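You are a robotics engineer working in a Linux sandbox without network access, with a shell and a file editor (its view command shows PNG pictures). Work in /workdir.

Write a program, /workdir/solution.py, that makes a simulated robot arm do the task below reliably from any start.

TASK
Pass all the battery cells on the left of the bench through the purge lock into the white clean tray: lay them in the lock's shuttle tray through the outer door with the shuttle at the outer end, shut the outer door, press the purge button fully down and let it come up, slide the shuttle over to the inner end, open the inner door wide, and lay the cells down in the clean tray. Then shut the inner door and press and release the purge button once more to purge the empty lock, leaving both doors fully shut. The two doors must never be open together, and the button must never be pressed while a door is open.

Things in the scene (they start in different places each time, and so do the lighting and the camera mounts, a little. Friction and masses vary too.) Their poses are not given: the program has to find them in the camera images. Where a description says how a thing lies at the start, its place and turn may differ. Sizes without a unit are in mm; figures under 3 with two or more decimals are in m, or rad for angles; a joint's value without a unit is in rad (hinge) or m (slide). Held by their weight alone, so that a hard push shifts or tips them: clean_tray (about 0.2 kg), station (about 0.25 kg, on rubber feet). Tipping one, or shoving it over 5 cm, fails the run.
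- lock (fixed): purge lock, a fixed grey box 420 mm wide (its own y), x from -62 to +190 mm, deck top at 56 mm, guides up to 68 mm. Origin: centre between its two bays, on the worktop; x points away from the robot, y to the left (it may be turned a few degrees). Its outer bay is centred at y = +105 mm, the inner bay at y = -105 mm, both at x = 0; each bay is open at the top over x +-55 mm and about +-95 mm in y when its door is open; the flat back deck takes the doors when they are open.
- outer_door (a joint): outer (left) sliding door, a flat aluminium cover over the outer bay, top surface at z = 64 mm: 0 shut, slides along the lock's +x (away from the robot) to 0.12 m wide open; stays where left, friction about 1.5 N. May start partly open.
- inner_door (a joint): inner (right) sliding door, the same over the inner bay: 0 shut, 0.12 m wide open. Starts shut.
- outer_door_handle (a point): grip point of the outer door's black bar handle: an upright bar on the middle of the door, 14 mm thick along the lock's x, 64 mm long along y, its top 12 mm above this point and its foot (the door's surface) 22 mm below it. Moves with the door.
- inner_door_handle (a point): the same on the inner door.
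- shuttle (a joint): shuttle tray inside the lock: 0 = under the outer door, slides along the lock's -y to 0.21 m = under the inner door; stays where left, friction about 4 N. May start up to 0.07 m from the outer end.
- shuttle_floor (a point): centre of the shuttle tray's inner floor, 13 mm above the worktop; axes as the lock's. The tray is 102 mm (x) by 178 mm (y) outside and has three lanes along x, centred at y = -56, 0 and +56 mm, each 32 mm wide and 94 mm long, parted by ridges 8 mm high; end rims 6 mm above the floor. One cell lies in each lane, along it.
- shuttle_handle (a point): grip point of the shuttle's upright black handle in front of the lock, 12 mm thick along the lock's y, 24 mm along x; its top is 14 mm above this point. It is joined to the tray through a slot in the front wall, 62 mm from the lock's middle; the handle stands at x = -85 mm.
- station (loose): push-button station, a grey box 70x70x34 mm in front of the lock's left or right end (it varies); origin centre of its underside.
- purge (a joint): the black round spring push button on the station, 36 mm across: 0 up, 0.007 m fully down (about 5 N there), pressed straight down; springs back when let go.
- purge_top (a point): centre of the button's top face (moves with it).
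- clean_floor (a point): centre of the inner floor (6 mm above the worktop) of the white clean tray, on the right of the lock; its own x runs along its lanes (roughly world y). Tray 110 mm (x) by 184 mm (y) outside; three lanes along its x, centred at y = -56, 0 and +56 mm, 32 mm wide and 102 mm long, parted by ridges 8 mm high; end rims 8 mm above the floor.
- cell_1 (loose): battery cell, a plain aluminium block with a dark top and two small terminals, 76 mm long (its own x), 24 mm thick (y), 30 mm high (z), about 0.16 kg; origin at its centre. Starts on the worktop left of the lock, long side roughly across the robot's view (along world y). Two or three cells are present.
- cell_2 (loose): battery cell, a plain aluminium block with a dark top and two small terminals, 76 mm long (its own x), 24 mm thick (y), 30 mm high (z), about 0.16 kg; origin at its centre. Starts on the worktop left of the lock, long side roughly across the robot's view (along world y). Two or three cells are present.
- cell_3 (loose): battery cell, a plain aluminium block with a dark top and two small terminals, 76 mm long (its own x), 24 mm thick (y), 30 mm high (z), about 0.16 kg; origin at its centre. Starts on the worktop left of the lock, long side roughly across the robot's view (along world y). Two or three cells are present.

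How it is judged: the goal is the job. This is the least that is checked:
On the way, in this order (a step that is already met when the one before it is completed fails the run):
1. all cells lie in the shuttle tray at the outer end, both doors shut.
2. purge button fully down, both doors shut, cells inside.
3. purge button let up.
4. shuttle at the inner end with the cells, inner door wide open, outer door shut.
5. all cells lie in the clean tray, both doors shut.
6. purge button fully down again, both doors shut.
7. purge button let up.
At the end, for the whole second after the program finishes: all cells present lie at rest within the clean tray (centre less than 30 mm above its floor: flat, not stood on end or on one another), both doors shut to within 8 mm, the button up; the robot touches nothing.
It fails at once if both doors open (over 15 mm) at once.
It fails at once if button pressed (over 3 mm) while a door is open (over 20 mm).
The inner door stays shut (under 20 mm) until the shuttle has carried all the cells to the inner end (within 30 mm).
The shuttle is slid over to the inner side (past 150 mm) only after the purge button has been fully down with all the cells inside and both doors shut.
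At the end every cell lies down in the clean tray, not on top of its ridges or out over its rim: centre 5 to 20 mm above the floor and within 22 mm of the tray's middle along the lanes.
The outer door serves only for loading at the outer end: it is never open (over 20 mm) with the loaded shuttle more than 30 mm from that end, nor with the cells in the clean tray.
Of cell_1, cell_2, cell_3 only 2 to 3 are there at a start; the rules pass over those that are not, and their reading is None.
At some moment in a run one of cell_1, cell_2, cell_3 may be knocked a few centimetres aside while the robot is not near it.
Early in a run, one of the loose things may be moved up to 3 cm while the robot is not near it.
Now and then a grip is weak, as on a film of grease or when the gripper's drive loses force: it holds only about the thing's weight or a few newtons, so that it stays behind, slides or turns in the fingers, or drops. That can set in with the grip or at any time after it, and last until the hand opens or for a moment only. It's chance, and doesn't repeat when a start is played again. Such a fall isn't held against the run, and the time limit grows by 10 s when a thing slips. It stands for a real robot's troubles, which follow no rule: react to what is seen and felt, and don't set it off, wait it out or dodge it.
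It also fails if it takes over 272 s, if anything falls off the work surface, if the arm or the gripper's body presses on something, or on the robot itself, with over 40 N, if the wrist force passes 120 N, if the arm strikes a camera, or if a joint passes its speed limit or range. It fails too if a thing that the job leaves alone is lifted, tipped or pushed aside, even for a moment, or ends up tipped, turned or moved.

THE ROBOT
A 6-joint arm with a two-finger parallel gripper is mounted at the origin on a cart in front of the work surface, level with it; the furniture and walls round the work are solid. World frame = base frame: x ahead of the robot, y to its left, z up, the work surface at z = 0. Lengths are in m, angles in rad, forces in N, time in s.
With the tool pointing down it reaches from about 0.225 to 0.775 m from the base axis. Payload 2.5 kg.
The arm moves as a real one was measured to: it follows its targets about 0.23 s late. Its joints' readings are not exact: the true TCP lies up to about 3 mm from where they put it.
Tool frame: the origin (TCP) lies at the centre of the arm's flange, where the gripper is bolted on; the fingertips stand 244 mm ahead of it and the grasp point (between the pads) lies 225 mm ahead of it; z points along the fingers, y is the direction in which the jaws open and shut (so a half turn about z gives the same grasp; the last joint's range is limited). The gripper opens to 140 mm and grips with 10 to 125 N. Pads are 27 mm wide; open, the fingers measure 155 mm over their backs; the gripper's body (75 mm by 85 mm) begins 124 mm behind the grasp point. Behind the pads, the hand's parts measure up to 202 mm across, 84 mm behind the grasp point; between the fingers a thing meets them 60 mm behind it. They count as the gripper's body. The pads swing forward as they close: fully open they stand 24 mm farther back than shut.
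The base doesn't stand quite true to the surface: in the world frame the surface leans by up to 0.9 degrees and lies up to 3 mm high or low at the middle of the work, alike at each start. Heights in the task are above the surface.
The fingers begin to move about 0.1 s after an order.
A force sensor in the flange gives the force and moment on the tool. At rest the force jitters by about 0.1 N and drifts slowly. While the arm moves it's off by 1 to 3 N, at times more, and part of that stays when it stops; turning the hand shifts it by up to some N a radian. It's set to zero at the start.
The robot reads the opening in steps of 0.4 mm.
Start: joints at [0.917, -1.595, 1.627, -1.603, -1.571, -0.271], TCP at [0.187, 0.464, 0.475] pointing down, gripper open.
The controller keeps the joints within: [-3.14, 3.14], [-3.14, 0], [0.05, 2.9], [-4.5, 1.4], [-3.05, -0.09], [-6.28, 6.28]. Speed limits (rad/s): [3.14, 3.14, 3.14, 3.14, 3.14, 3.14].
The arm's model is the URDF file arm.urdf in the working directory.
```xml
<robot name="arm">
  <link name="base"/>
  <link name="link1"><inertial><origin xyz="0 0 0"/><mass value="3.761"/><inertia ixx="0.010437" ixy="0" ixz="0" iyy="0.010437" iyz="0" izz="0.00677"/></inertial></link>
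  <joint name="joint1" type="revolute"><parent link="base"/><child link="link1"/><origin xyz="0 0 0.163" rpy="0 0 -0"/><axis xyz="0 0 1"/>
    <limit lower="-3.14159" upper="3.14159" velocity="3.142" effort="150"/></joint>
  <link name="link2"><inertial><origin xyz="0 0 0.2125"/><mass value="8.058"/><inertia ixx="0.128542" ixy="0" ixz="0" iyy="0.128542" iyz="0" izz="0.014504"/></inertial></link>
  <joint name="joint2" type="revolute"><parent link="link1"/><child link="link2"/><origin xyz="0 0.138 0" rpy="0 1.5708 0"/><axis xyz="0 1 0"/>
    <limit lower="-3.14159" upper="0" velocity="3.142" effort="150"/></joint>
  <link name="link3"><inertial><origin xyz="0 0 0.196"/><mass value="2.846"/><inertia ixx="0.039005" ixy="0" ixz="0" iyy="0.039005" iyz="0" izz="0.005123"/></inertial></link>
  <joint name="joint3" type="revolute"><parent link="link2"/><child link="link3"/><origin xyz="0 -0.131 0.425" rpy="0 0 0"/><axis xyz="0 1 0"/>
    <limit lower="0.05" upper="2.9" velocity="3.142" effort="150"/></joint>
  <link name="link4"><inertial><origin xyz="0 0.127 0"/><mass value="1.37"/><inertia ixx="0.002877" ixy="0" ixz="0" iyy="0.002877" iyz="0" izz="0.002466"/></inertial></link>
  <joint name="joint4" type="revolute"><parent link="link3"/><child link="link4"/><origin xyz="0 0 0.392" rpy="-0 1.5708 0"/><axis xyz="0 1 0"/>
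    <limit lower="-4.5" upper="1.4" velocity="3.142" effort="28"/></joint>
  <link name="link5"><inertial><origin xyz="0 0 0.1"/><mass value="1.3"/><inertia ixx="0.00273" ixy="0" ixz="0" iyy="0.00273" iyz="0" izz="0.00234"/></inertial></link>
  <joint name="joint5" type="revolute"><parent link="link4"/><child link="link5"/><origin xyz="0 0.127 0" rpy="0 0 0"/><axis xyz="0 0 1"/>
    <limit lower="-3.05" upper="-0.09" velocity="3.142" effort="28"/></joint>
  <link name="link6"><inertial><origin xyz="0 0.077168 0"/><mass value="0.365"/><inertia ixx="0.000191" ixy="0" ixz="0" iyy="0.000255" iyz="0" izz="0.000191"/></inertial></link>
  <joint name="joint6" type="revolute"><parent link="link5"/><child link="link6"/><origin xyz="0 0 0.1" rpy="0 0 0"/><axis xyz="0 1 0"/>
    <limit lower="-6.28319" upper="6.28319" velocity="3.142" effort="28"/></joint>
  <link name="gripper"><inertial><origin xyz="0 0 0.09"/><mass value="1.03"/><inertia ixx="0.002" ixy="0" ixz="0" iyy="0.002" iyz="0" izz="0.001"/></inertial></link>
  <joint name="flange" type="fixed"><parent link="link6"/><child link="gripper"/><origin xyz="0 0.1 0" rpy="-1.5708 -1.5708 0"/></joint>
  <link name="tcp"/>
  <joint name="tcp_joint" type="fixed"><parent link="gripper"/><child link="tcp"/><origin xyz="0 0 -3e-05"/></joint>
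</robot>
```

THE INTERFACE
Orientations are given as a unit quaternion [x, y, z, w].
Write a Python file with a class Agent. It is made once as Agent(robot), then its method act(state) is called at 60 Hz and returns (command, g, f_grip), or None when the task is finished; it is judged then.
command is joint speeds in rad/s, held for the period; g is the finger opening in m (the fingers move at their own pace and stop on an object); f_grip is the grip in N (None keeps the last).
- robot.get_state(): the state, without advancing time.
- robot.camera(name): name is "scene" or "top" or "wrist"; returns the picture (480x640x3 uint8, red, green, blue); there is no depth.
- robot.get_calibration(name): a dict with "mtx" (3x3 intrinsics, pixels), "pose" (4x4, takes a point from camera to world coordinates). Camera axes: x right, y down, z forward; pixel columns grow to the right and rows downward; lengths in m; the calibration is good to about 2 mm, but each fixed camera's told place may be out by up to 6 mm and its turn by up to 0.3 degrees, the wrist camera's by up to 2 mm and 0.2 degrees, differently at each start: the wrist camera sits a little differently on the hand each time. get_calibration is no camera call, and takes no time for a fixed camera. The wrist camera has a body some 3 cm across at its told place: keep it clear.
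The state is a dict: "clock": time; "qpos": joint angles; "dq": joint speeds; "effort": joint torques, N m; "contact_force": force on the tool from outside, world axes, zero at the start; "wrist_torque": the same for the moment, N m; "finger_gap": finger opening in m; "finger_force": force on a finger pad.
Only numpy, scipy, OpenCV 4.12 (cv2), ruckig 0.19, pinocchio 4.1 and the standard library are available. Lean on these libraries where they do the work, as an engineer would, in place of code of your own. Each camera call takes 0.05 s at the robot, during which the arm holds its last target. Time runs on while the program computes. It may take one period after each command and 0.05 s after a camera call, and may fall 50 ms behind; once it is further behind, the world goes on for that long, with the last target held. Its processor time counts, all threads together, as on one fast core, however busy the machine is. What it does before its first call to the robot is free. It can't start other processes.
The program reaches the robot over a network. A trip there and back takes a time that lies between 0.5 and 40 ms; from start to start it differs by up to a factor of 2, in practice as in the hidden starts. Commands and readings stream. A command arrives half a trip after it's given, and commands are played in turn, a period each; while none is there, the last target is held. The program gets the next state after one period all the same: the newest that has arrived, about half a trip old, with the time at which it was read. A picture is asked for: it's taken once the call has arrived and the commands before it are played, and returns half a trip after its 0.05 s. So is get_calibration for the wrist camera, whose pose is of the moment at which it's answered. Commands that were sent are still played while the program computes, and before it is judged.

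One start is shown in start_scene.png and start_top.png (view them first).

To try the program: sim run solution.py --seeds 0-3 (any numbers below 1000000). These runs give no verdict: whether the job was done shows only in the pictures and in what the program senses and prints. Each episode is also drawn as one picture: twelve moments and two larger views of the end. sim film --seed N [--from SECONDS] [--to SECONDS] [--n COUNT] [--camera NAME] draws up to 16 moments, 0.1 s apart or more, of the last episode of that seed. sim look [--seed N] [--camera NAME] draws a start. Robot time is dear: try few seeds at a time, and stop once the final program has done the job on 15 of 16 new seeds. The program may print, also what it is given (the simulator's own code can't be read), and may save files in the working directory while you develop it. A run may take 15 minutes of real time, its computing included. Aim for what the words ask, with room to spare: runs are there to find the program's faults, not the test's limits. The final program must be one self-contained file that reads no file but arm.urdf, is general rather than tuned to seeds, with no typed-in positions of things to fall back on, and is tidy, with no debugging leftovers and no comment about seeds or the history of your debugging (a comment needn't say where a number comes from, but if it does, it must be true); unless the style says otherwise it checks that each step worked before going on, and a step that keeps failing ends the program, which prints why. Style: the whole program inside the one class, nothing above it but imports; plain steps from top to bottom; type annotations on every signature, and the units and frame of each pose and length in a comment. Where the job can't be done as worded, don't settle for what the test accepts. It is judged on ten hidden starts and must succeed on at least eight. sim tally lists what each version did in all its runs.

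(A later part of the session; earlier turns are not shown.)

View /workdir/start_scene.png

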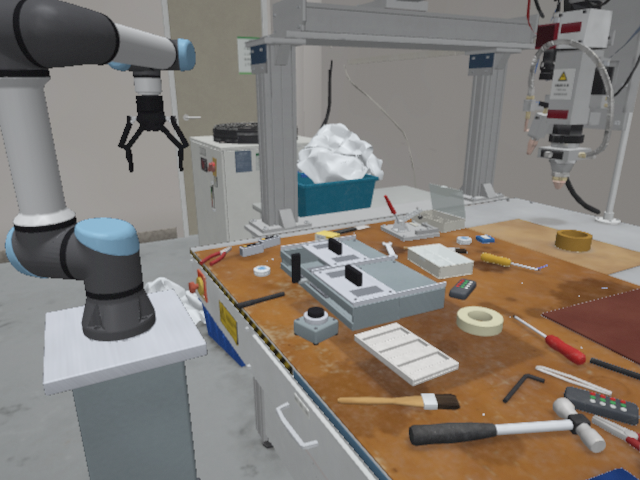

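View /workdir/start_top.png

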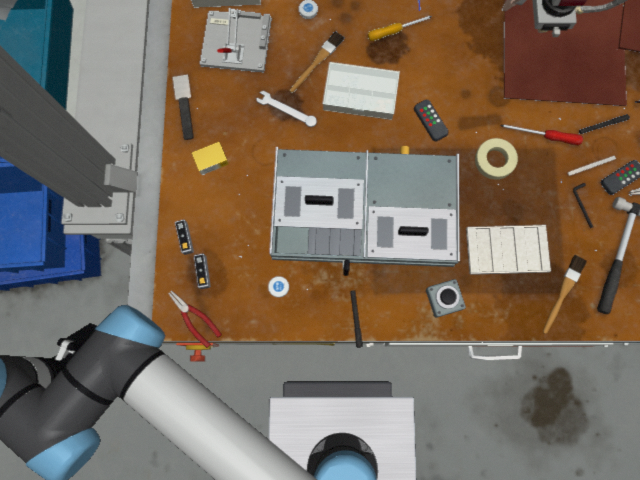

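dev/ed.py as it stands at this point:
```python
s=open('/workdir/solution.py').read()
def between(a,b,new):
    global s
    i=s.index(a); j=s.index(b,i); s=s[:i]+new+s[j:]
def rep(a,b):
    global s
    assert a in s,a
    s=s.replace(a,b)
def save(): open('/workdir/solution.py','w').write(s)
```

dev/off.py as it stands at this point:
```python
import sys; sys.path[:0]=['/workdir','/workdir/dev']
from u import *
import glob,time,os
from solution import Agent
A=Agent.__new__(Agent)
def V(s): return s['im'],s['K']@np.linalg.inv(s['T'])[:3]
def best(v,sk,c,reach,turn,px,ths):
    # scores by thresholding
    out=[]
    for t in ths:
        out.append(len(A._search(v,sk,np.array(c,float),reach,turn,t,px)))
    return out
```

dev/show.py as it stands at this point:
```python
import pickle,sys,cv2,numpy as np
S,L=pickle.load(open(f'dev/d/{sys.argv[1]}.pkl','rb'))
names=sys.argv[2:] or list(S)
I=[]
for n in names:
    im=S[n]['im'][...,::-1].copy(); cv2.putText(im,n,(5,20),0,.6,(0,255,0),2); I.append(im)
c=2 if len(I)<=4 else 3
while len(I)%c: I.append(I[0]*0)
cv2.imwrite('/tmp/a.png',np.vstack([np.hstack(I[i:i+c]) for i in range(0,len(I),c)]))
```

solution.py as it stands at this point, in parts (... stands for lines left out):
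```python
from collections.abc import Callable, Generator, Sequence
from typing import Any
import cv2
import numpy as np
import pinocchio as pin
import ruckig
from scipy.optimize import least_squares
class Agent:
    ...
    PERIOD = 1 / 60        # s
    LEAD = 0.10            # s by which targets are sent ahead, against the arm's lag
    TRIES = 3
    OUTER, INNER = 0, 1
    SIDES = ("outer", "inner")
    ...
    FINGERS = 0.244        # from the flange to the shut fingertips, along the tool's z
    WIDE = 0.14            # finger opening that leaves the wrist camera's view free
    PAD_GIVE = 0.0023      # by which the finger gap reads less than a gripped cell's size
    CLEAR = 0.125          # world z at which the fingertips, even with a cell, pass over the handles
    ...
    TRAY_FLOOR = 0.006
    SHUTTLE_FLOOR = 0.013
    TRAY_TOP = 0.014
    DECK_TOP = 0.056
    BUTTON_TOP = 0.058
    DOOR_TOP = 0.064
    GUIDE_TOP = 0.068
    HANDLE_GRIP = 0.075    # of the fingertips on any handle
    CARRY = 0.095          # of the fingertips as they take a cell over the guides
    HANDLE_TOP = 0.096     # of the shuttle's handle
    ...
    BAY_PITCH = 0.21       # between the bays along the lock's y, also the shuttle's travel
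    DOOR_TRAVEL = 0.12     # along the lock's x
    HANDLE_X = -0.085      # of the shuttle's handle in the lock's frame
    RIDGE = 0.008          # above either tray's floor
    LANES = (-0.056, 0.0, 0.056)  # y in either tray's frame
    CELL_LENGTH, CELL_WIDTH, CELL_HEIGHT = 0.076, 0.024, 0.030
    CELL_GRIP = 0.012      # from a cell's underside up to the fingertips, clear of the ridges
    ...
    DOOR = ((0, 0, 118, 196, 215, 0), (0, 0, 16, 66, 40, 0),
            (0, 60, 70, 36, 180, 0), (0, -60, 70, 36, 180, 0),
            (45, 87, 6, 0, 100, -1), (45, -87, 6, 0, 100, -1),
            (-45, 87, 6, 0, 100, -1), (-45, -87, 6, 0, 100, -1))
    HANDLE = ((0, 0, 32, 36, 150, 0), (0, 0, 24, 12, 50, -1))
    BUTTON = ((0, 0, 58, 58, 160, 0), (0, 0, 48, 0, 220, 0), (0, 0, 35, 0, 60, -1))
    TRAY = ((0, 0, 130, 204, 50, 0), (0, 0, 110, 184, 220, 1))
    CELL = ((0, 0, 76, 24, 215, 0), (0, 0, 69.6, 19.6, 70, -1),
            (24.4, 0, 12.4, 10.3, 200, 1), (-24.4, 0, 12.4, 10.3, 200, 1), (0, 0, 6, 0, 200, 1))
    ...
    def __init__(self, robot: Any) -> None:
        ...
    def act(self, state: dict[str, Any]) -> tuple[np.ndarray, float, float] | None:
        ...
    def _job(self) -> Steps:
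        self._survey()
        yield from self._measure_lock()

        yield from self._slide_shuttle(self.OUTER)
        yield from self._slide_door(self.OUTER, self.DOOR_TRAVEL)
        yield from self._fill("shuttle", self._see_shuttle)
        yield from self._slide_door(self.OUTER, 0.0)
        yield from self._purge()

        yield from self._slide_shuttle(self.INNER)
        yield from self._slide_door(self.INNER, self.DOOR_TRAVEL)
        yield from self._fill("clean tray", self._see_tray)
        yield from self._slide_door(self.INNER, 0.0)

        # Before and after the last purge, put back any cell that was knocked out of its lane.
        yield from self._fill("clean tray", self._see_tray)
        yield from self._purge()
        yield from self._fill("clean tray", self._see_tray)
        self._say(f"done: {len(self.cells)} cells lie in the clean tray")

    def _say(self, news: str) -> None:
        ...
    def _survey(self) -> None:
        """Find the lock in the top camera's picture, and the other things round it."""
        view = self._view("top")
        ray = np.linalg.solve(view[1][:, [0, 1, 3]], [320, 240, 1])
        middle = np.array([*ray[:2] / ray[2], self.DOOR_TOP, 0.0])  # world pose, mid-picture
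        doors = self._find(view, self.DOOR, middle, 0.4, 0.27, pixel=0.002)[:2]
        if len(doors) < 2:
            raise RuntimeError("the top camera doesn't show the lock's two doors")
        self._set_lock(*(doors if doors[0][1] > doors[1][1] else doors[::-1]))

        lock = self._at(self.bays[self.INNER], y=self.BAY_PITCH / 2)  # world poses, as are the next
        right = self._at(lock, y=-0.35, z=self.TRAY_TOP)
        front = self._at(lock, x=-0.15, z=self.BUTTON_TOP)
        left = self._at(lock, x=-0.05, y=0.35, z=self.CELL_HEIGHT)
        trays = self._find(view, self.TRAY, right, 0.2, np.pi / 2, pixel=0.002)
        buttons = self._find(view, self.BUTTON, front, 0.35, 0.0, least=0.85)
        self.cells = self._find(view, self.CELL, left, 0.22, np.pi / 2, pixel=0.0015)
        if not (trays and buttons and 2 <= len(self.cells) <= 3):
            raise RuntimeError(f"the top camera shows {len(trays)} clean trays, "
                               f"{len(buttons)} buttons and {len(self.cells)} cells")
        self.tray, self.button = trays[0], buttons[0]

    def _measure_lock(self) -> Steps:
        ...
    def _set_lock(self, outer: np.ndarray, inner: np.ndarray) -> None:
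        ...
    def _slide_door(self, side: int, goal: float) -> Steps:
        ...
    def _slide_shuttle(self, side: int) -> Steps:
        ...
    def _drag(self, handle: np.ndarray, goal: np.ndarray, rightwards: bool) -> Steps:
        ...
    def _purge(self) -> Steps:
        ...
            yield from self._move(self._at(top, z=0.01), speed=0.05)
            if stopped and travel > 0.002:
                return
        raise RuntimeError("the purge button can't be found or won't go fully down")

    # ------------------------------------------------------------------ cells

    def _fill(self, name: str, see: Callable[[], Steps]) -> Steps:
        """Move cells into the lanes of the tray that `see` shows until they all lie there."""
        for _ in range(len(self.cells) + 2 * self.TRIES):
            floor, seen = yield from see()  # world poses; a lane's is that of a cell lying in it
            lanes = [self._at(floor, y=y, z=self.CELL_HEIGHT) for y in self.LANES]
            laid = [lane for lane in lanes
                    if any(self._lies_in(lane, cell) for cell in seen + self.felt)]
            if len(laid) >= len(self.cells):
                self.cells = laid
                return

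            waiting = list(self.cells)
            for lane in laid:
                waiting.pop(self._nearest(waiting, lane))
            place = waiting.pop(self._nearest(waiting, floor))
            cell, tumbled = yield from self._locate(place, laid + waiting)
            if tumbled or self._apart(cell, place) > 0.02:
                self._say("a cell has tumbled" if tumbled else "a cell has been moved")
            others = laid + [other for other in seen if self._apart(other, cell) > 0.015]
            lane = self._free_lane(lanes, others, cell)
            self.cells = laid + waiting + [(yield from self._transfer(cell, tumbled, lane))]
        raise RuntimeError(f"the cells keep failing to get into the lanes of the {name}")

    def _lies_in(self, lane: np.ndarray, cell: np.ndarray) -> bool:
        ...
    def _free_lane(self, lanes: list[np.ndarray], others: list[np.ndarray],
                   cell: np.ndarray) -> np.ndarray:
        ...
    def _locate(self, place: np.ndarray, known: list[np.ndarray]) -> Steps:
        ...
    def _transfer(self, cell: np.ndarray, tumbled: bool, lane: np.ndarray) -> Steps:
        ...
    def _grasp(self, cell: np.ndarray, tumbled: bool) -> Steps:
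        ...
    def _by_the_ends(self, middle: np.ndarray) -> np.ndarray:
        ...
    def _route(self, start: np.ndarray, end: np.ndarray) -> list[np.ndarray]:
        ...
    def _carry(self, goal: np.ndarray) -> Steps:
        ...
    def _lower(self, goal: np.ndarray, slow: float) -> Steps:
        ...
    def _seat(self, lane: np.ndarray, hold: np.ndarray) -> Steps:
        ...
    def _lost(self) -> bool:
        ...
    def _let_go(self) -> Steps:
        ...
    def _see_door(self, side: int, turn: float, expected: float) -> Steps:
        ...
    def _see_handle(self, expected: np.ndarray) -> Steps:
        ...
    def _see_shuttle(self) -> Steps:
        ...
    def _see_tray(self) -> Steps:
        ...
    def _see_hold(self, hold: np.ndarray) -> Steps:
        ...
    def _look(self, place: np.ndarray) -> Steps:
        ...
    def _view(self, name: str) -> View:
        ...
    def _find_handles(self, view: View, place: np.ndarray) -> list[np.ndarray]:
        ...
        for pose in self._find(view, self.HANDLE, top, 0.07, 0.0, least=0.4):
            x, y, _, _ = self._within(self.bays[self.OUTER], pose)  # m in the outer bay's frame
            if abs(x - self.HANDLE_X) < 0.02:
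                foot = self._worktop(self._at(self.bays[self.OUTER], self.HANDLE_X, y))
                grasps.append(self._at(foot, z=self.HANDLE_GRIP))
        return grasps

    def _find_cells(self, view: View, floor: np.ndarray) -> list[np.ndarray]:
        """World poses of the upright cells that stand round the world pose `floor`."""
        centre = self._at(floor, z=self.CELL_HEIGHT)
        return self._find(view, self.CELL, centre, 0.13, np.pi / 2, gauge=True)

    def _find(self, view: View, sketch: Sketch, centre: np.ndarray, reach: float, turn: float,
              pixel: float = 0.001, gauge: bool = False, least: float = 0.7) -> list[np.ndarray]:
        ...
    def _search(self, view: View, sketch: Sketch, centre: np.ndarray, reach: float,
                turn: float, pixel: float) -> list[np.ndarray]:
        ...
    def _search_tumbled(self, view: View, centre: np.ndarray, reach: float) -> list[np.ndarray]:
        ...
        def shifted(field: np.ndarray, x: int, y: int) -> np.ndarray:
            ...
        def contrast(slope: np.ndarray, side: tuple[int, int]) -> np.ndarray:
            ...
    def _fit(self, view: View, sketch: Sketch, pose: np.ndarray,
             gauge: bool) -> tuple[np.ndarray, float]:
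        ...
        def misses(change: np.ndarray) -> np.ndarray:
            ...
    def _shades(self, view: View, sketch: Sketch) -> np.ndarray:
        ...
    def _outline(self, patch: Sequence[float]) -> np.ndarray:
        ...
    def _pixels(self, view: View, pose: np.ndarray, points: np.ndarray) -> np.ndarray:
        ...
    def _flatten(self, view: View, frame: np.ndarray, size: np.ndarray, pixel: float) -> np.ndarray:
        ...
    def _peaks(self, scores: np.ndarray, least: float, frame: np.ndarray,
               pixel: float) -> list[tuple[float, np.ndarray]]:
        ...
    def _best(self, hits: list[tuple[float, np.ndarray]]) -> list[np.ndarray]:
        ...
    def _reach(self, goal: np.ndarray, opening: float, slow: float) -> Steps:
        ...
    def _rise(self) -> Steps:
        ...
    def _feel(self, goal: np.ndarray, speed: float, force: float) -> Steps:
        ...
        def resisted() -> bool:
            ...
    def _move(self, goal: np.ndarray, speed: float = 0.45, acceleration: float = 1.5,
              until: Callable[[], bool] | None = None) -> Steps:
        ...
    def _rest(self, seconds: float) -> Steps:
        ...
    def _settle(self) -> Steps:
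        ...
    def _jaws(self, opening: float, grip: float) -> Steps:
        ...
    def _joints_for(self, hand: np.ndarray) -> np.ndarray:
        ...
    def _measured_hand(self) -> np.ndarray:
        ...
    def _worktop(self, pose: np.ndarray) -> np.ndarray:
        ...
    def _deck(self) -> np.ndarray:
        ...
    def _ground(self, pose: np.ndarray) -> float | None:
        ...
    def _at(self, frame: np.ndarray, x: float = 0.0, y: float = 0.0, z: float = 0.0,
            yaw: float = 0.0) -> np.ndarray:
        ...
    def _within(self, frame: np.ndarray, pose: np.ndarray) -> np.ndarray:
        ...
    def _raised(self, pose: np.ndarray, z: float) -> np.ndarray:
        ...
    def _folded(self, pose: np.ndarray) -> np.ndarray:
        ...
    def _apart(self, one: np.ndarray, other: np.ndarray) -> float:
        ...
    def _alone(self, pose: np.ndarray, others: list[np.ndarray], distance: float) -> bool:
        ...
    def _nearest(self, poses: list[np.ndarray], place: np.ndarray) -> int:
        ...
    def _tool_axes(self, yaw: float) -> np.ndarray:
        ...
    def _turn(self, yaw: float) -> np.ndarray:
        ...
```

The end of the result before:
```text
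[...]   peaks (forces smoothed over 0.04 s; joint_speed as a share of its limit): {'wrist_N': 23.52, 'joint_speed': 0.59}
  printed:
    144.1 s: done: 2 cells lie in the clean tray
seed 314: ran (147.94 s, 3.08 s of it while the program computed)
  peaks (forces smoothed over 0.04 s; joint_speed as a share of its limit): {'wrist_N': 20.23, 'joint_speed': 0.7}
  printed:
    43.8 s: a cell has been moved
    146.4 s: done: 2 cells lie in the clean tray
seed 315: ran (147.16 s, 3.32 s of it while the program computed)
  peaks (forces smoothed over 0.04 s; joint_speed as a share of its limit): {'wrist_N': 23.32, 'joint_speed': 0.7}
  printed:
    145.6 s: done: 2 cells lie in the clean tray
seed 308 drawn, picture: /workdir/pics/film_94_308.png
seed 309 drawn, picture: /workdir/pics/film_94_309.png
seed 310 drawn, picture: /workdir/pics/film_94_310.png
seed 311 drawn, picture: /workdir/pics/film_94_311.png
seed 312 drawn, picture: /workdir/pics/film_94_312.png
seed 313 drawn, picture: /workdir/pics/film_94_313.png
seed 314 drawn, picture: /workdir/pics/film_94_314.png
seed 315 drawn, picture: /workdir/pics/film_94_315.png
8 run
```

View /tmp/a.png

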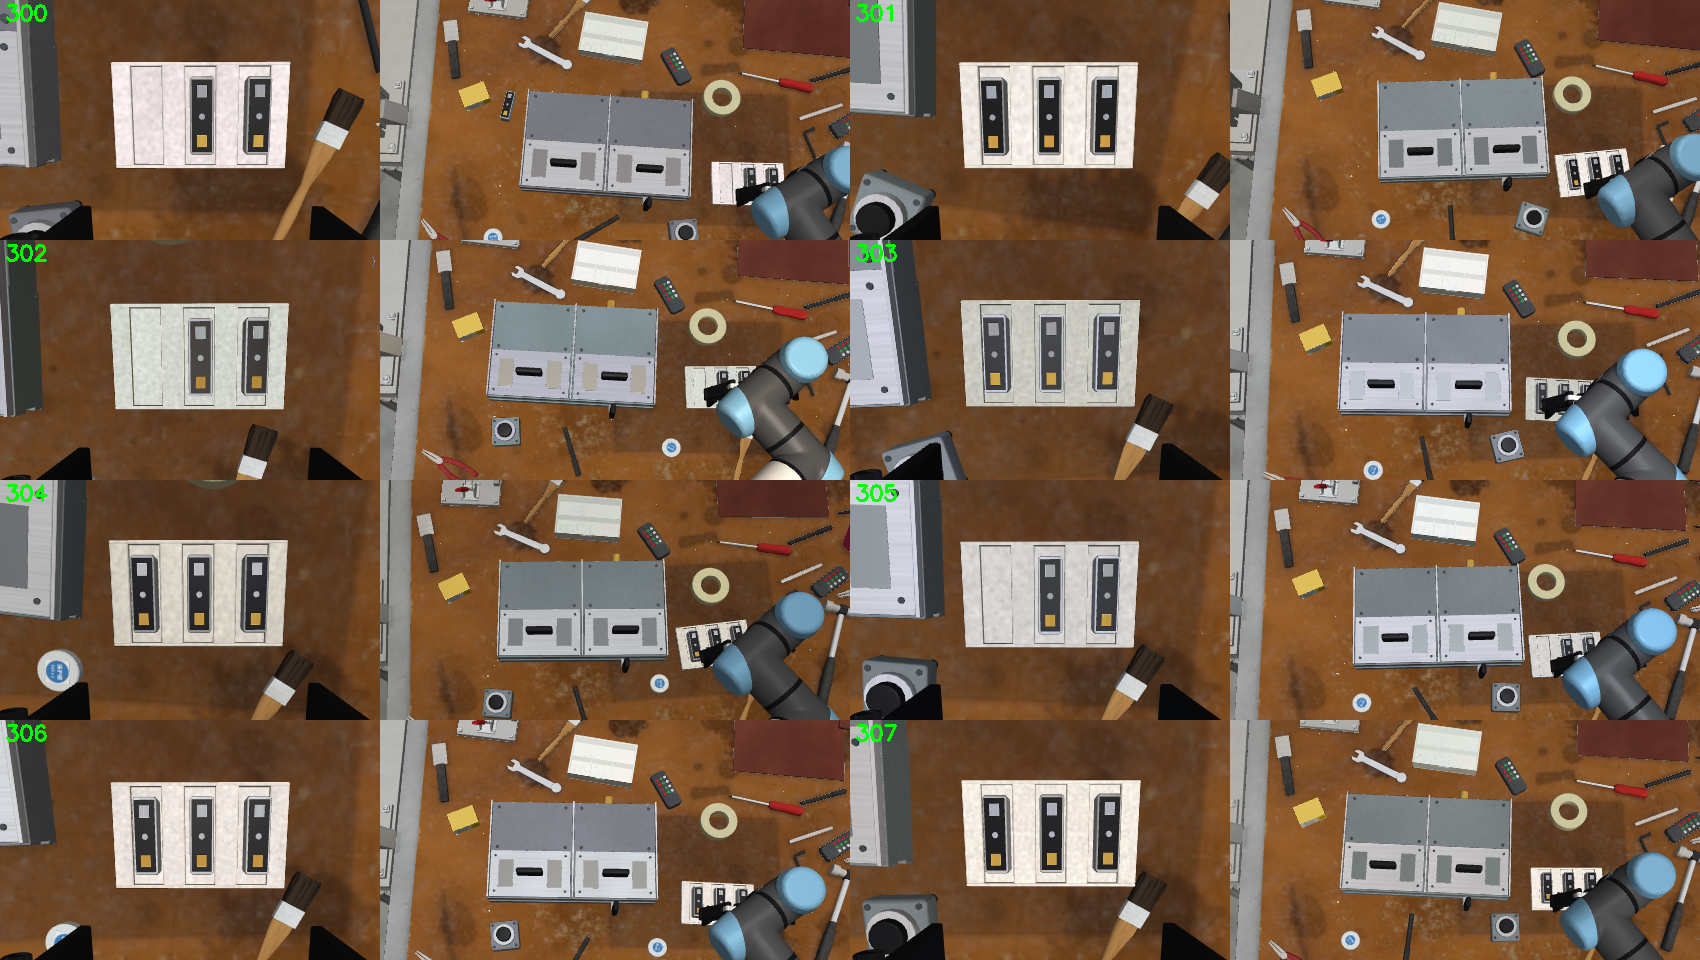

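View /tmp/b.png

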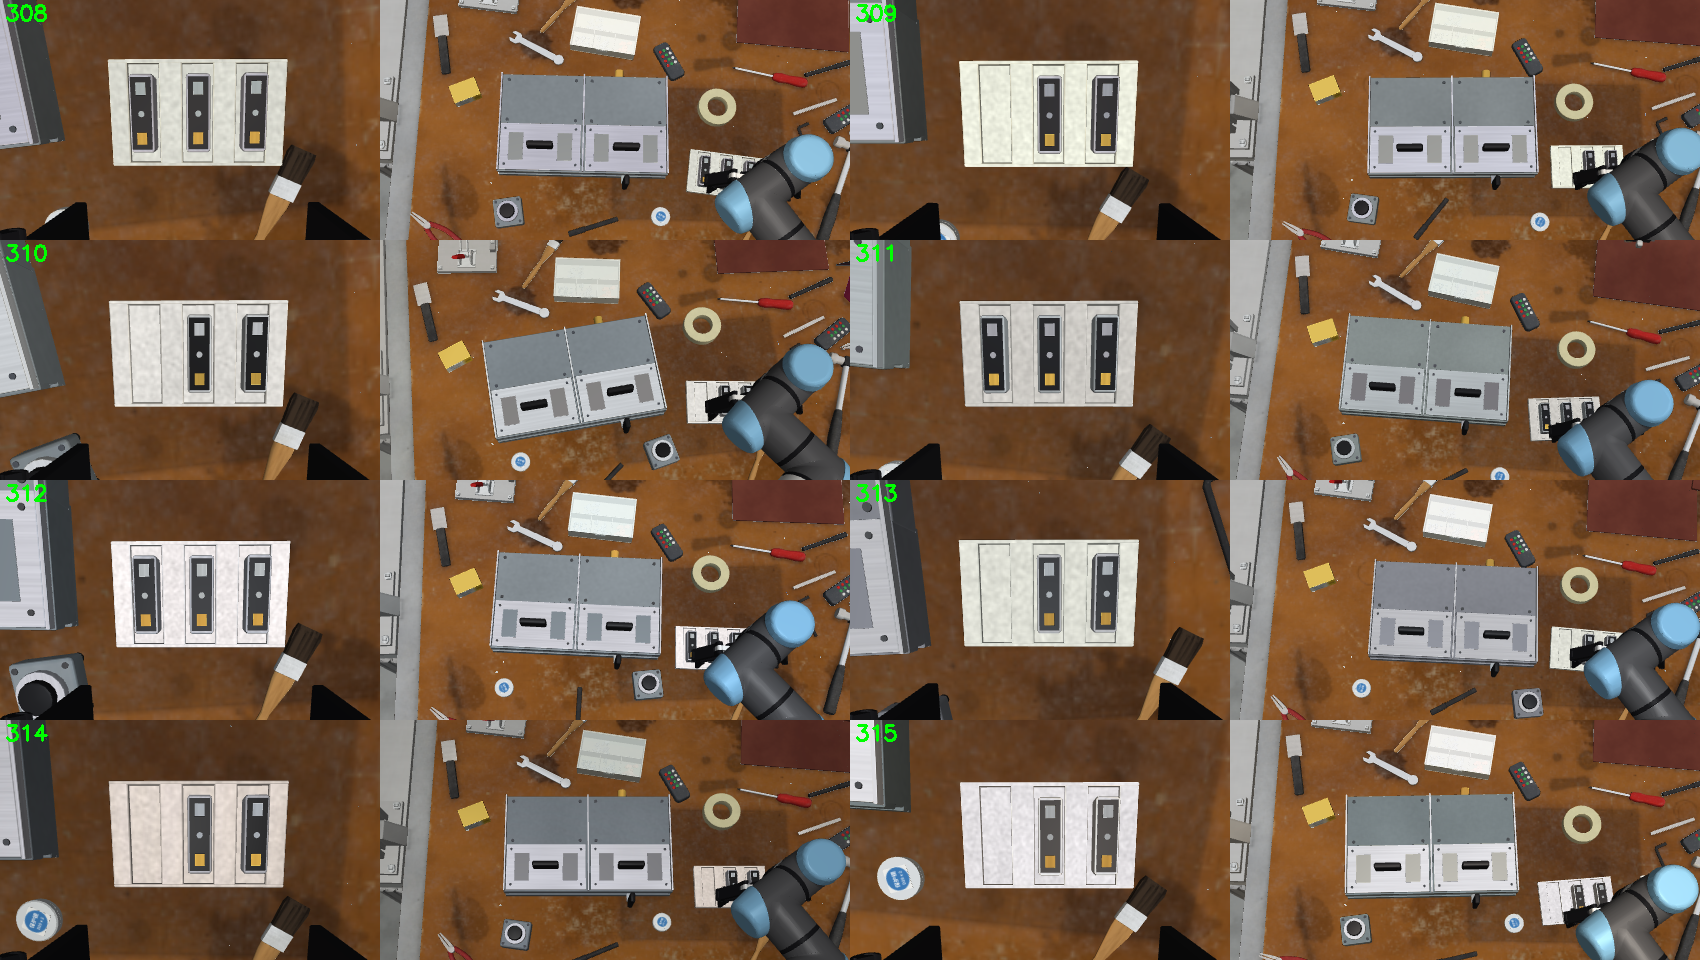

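```bash
cd /workdir; python - <<'E'
import sys; sys.path.insert(0,'dev')
from ed import *
rep('''        yield from self._fill("shuttle", self._see_shuttle)
''','''        yield from self._load_shuttle()
''')
rep('''        left = self._at(lock, x=-0.05, y=0.35, z=self.CELL_HEIGHT)
''','')
rep('''        self.cells = self._find(view, self.CELL, left, 0.22, np.pi / 2, pixel=0.0015)
''','''        self.cells = self._find_on_bench(view)
''')
rep('''    def _fill(self''','''    def _load_shuttle(self) -> Steps:
        """Fill the shuttle until the top camera shows no cell left on the bench."""
        for _ in range(self.TRIES):
            yield from self._fill("shuttle", self._see_shuttle)
            left = [cell for cell in self._find_on_bench(self._view("top"))  # world poses
                    if self._alone(cell, self.cells, 0.04)]
            if not left:
                return
            self.cells += left
        raise RuntimeError("cells keep showing on the bench after the shuttle was filled")

    def _fill(self''')
rep('''    def _find_cells(self''','''    def _find_on_bench(self, view: View) -> list[np.ndarray]:
        """World poses of the cells that the top camera's view shows on the left of the bench."""
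        left = self._at(self.bays[self.OUTER], y=0.25, z=self.CELL_HEIGHT)
        return self._find(view, self.CELL, left, 0.38, np.pi / 2, pixel=0.0015, least=0.8)

    def _find_cells(self''')
save()
E
sim run dev/p2.py --seeds 300,500-522 | tail -1
python - <<'E'
import sys; sys.path.insert(0,'dev')
from off import *
I=[];R=[]
for f in sorted(glob.glob('dev/d/top_*'),key=os.path.getmtime):
    v=V(load(os.path.basename(f)[:-4])[0]['top']); B=Agent.__new__(Agent); B._view=lambda n:v
    sh=[]; of=B._fit
    def ft(v_,sk,p,g):
        r=of(v_,sk,p,g)
        if sk is Agent.CELL: sh.append(round(float(r[1]),2))
        return r
    B._fit=ft; B._survey(); n=len(B.cells); sh=np.array(sh)
    R.append([sh[sh>=.8].min(),sh[sh<.8].max(),np.flatnonzero(sh>=.8).max()-n+1,max(np.hypot(*c[:2]) for c in B.cells),max(c[0] for c in B.cells),max(c[1] for c in B.cells),max(B._apart(c,B._at(B.bays[0],y=.25)) for c in B.cells)])
    im=v[0][...,::-1].copy()
    for p in B.cells: cv2.circle(im,tuple(B._pixels(v,p,np.zeros((1,2)))[0].astype(int).tolist()),3,(0,255,0),-1)
    I.append(im[100:350,140:295])
R=np.array(R); print(len(R),R.min(0),R.max(0))
cv2.imwrite('/tmp/a.png',np.vstack([np.hstack(I[i:i+12]) for i in range(0,72,12)]))
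E
```

View /tmp/a.png

```text
24 run
72 [0.9    0.3    0.     0.5382 0.4587 0.258  0.0515] [1.     0.43   0.     0.7154 0.6726 0.4082 0.2538]
```

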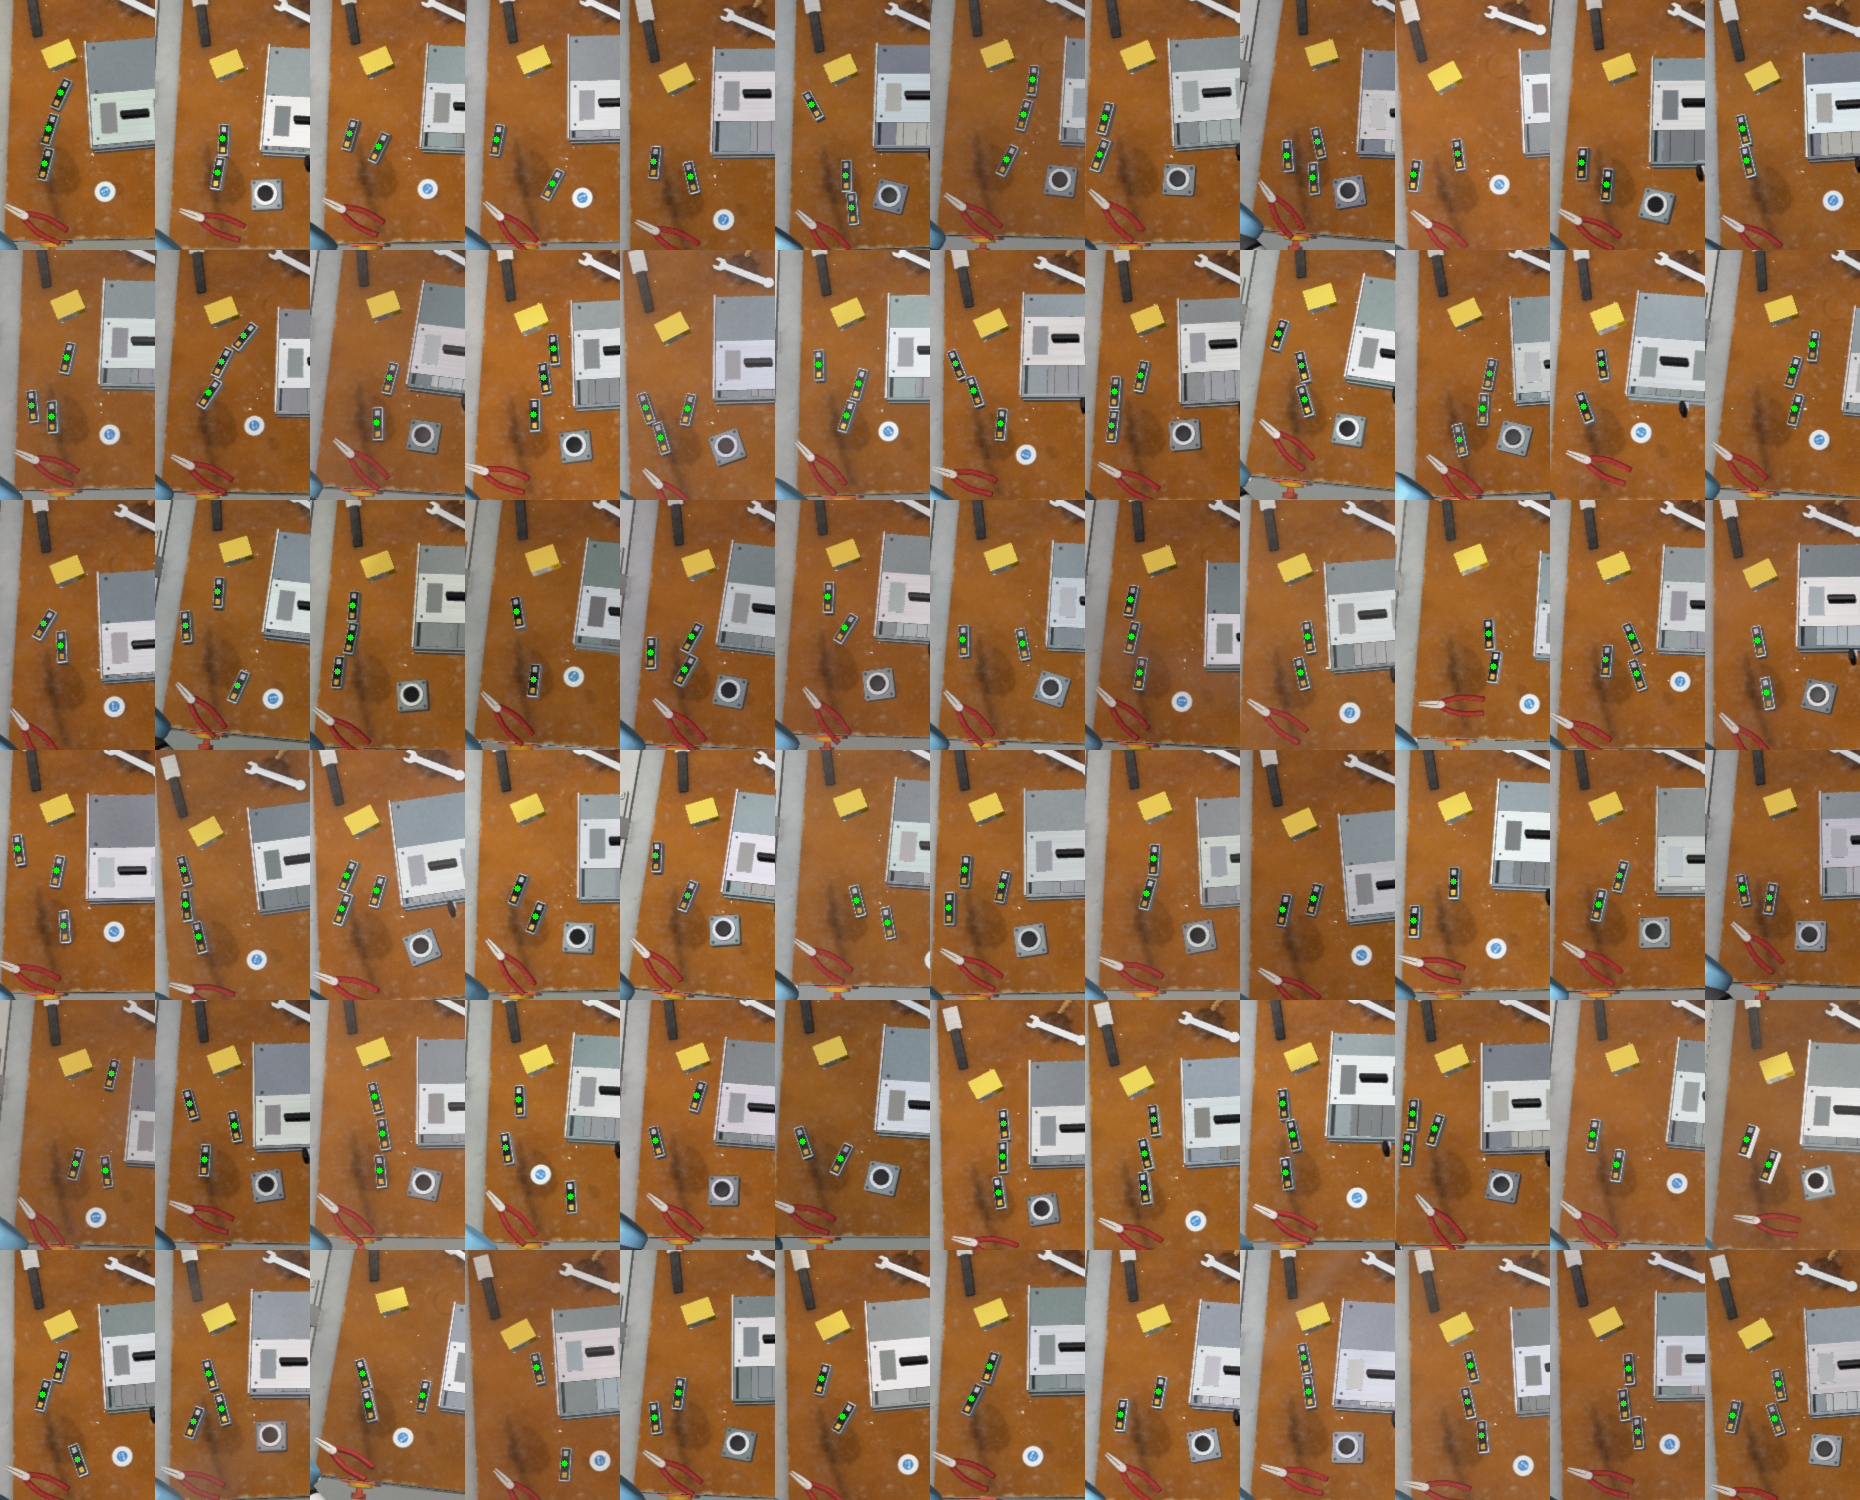

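```bash
cd /workdir; sed -i 's/np.pi \/ 2, pixel=0.0015, least=0.8)/np.pi \/ 2, pixel=0.0015)/' solution.py; sim run solution.py --seeds 300,600-606
```

```text
seed 300: ran (176.42 s, 4.77 s of it while the program computed)
  peaks (forces smoothed over 0.04 s; joint_speed as a share of its limit): {'wrist_N': 23.92, 'joint_speed': 0.59}
  printed:
    58.8 s: a cell has been moved
    174.9 s: done: 3 cells lie in the clean tray
seed 600: ran (168.83 s, 5.16 s of it while the program computed)
  peaks (forces smoothed over 0.04 s; joint_speed as a share of its limit): {'wrist_N': 22.82, 'joint_speed': 0.61}
  printed:
    27.2 s: a cell has been moved
    145.7 s: a cell has slipped out of the fingers
    167.2 s: done: 2 cells lie in the clean tray
seed 601: ran (147.47 s, 4.63 s of it while the program computed)
  peaks (forces smoothed over 0.04 s; joint_speed as a share of its limit): {'wrist_N': 20.73, 'joint_speed': 0.73}
  printed:
    43.7 s: a cell has been moved
    145.8 s: done: 2 cells lie in the clean tray
seed 602: ran (196.95 s, 6.52 s of it while the program computed)
  peaks (forces smoothed over 0.04 s; joint_speed as a share of its limit): {'wrist_N': 24.68, 'joint_speed': 0.59}
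  printed:
    28.2 s: a cell has been moved
    49.7 s: a cell has slipped out of the fingers
    128.6 s: a cell has slipped out of the fingers
    195.3 s: done: 3 cells lie in the clean tray
seed 603: ran (148.09 s, 4.48 s of it while the program computed)
  peaks (forces smoothed over 0.04 s; joint_speed as a share of its limit): {'wrist_N': 19.98, 'joint_speed': 0.61}
  printed:
    44.5 s: a cell has been moved
    146.5 s: done: 2 cells lie in the clean tray
seed 604: ran (186.67 s, 6.21 s of it while the program computed)
  peaks (forces smoothed over 0.04 s; joint_speed as a share of its limit): {'wrist_N': 22.68, 'joint_speed': 0.6}
  printed:
    64.8 s: a cell has slipped out of the fingers
    185.1 s: done: 3 cells lie in the clean tray
seed 605: ran (146.72 s, 4.42 s of it while the program computed)
  peaks (forces smoothed over 0.04 s; joint_speed as a share of its limit): {'wrist_N': 22.57, 'joint_speed': 0.68}
  printed:
    42.5 s: a cell has been moved
    145.1 s: done: 2 cells lie in the clean tray
seed 606: stopped at 3.17 s: the arm or the gripper's body pressed on something with over 40 N (arm wrist2 on gantry_c8) (3.17 s, 1.22 s of it while the program computed)
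  peaks (forces smoothed over 0.04 s; joint_speed as a share of its limit): {'wrist_N': 4.53, 'joint_speed': 0.44}
seed 300 drawn, picture: /workdir/pics/film_126_300.png
seed 600 drawn, picture: /workdir/pics/film_126_600.png
seed 601 drawn, picture: /workdir/pics/film_126_601.png
seed 602 drawn, picture: /workdir/pics/film_126_602.png
seed 603 drawn, picture: /workdir/pics/film_126_603.png
seed 604 drawn, picture: /workdir/pics/film_126_604.png
seed 605 drawn, picture: /workdir/pics/film_126_605.png
seed 606 drawn, picture: /workdir/pics/film_126_606.png
8 run
```

```bash
cd /workdir; sim film --seed 606 --from 0 --to 3.17 --n 6 --camera top; sim film --seed 606 --from 1 --to 3.17 --n 6 --camera scene; sim run dev/p2.py --seeds 606 | tail -1; ls -t pics/part* ; python - <<'E'
import sys; sys.path.insert(0,'dev')
from off import *
f=sorted(glob.glob('dev/d/top_*'),key=os.path.getmtime)[-1]; S=load(os.path.basename(f)[:-4])[0]
v=V(S['top']); B=Agent.__new__(Agent); B._view=lambda n:v; B._survey(); print(f,B.bays,B.doors,B.tray,B.button,B.cells,S['top']['tcp'],S['top']['st']['qpos'])
E
```

```text
picture: /workdir/pics/part_1_606.png
picture: /workdir/pics/part_2_606.png
1 run
pics/part_2_606.png
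pics/part_1_606.png
pics/part_0_130.png
dev/d/top_59503.pkl [array([0.5664, 0.1202, 0.    , 0.0795]), array([ 0.5831, -0.0892,  0.    ,  0.0795])] [np.float64(0.02773754709839204), 0.0] [ 0.5381 -0.3363  0.014   0.122 ] [ 0.4272 -0.18    0.058   0.0794] [array([0.5854, 0.3722, 0.03  , 0.3905]), array([ 0.4142,  0.3395,  0.03  , -0.1849])] [[ 0.3735  0.9276  0.      0.1867]
 [ 0.9276 -0.3735 -0.      0.4638]
 [-0.      0.     -1.      0.4751]
 [ 0.      0.      0.      1.    ]] [ 0.9167 -1.5945  1.6272 -1.6035 -1.5708 -0.2713]
```

View /workdir/pics/part_1_606.png

View /workdir/pics/part_2_606.png

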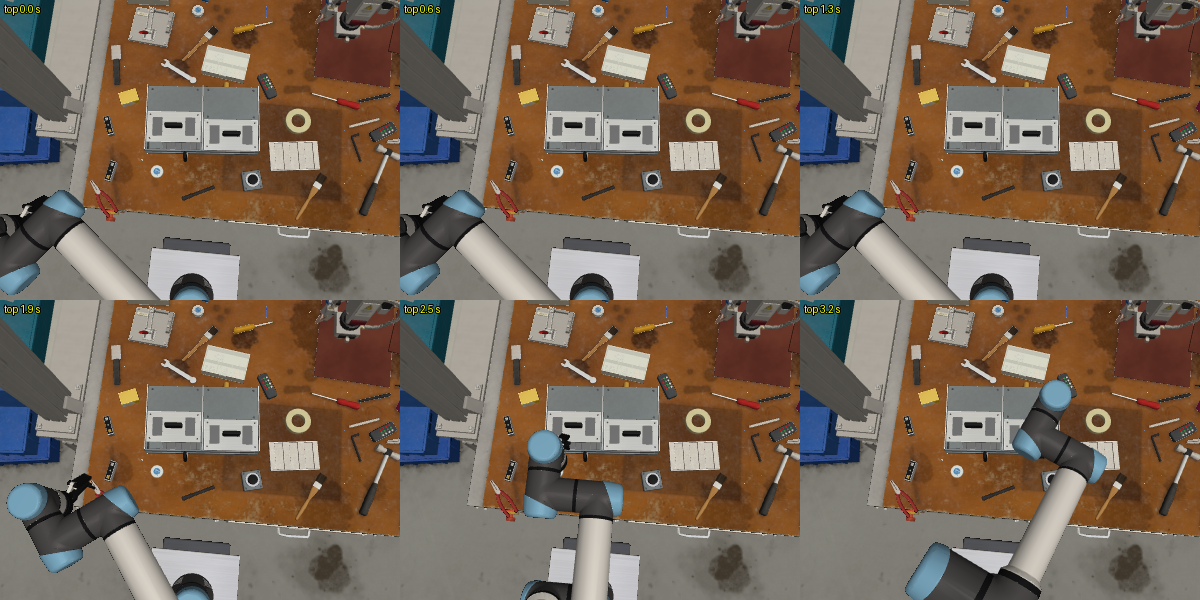

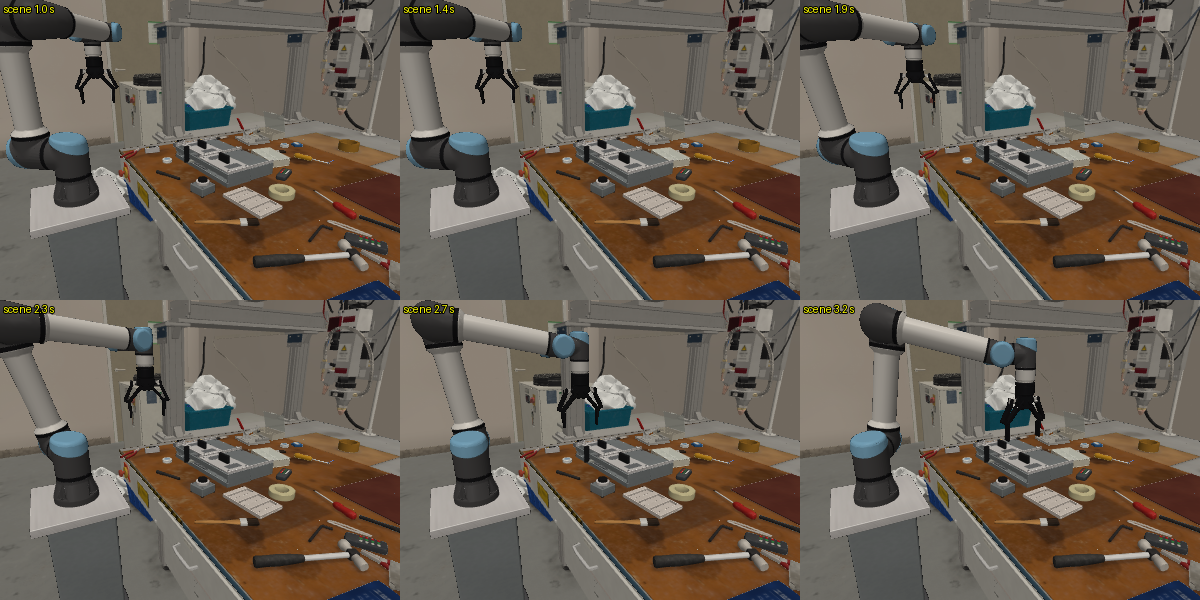

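```bash
cd /workdir; sim look --seed 606 --camera scene; sim look --seed 605 --camera scene; python - <<'E'
import sys; sys.path.insert(0,'dev')
from off import *
F=sorted(glob.glob('dev/d/top_*'),key=os.path.getmtime)
R=[rect(load(os.path.basename(f)[:-4])[0]['top'],.6,0,0,.5,.8,.002) for f in (F[-1],F[1],F[4],F[48])]
cv2.imwrite('/tmp/a.png',np.vstack([np.hstack(R[:2]),np.hstack(R[2:])]))
L=sorted(glob.glob('pics/look_*'),key=os.path.getmtime)[-2:]
cv2.imwrite('/tmp/b.png',cv2.resize(np.hstack([cv2.imread(l) for l in L]),None,fx=1.5,fy=1.5,interpolation=cv2.INTER_CUBIC))
E
```

View /tmp/a.png

View /tmp/b.png

```text
picture: /workdir/pics/look_11.png
picture: /workdir/pics/look_12.png
```

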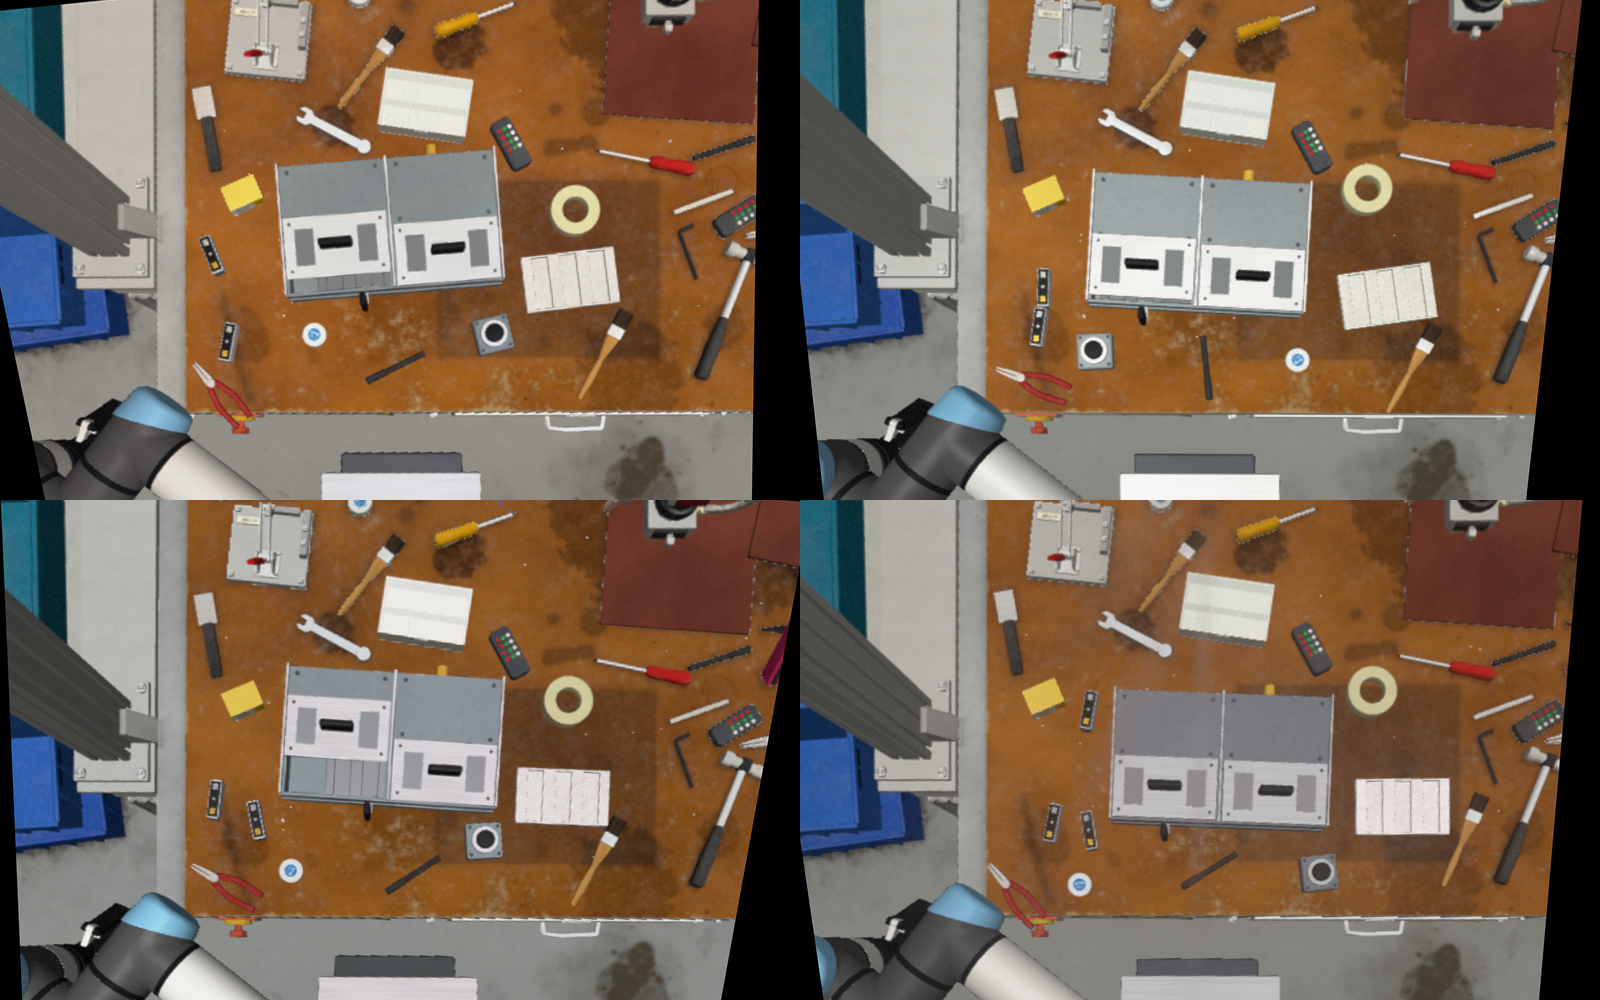

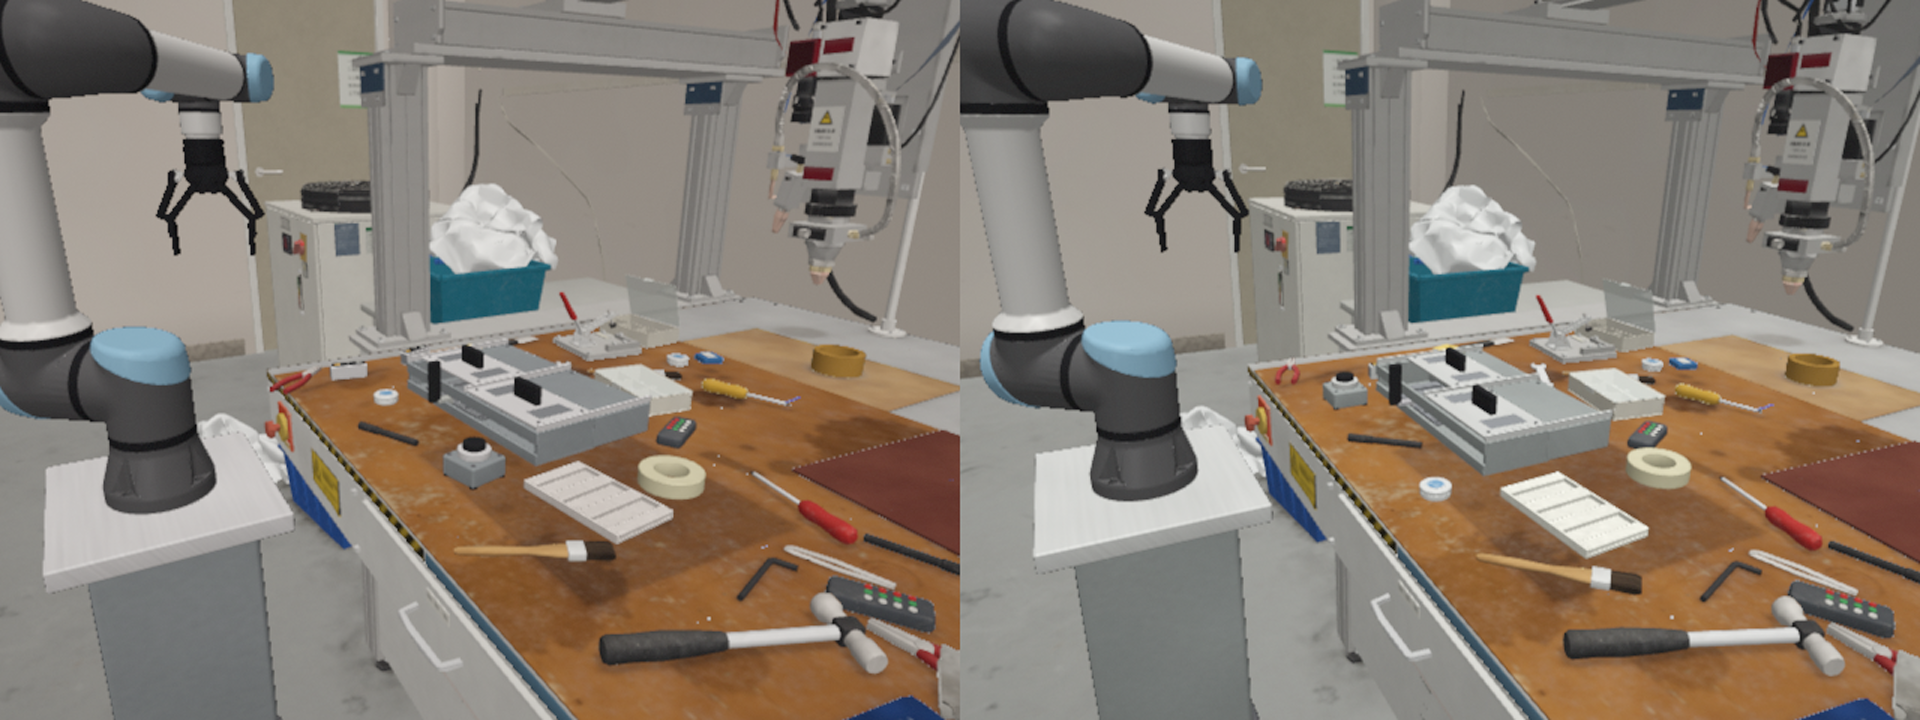

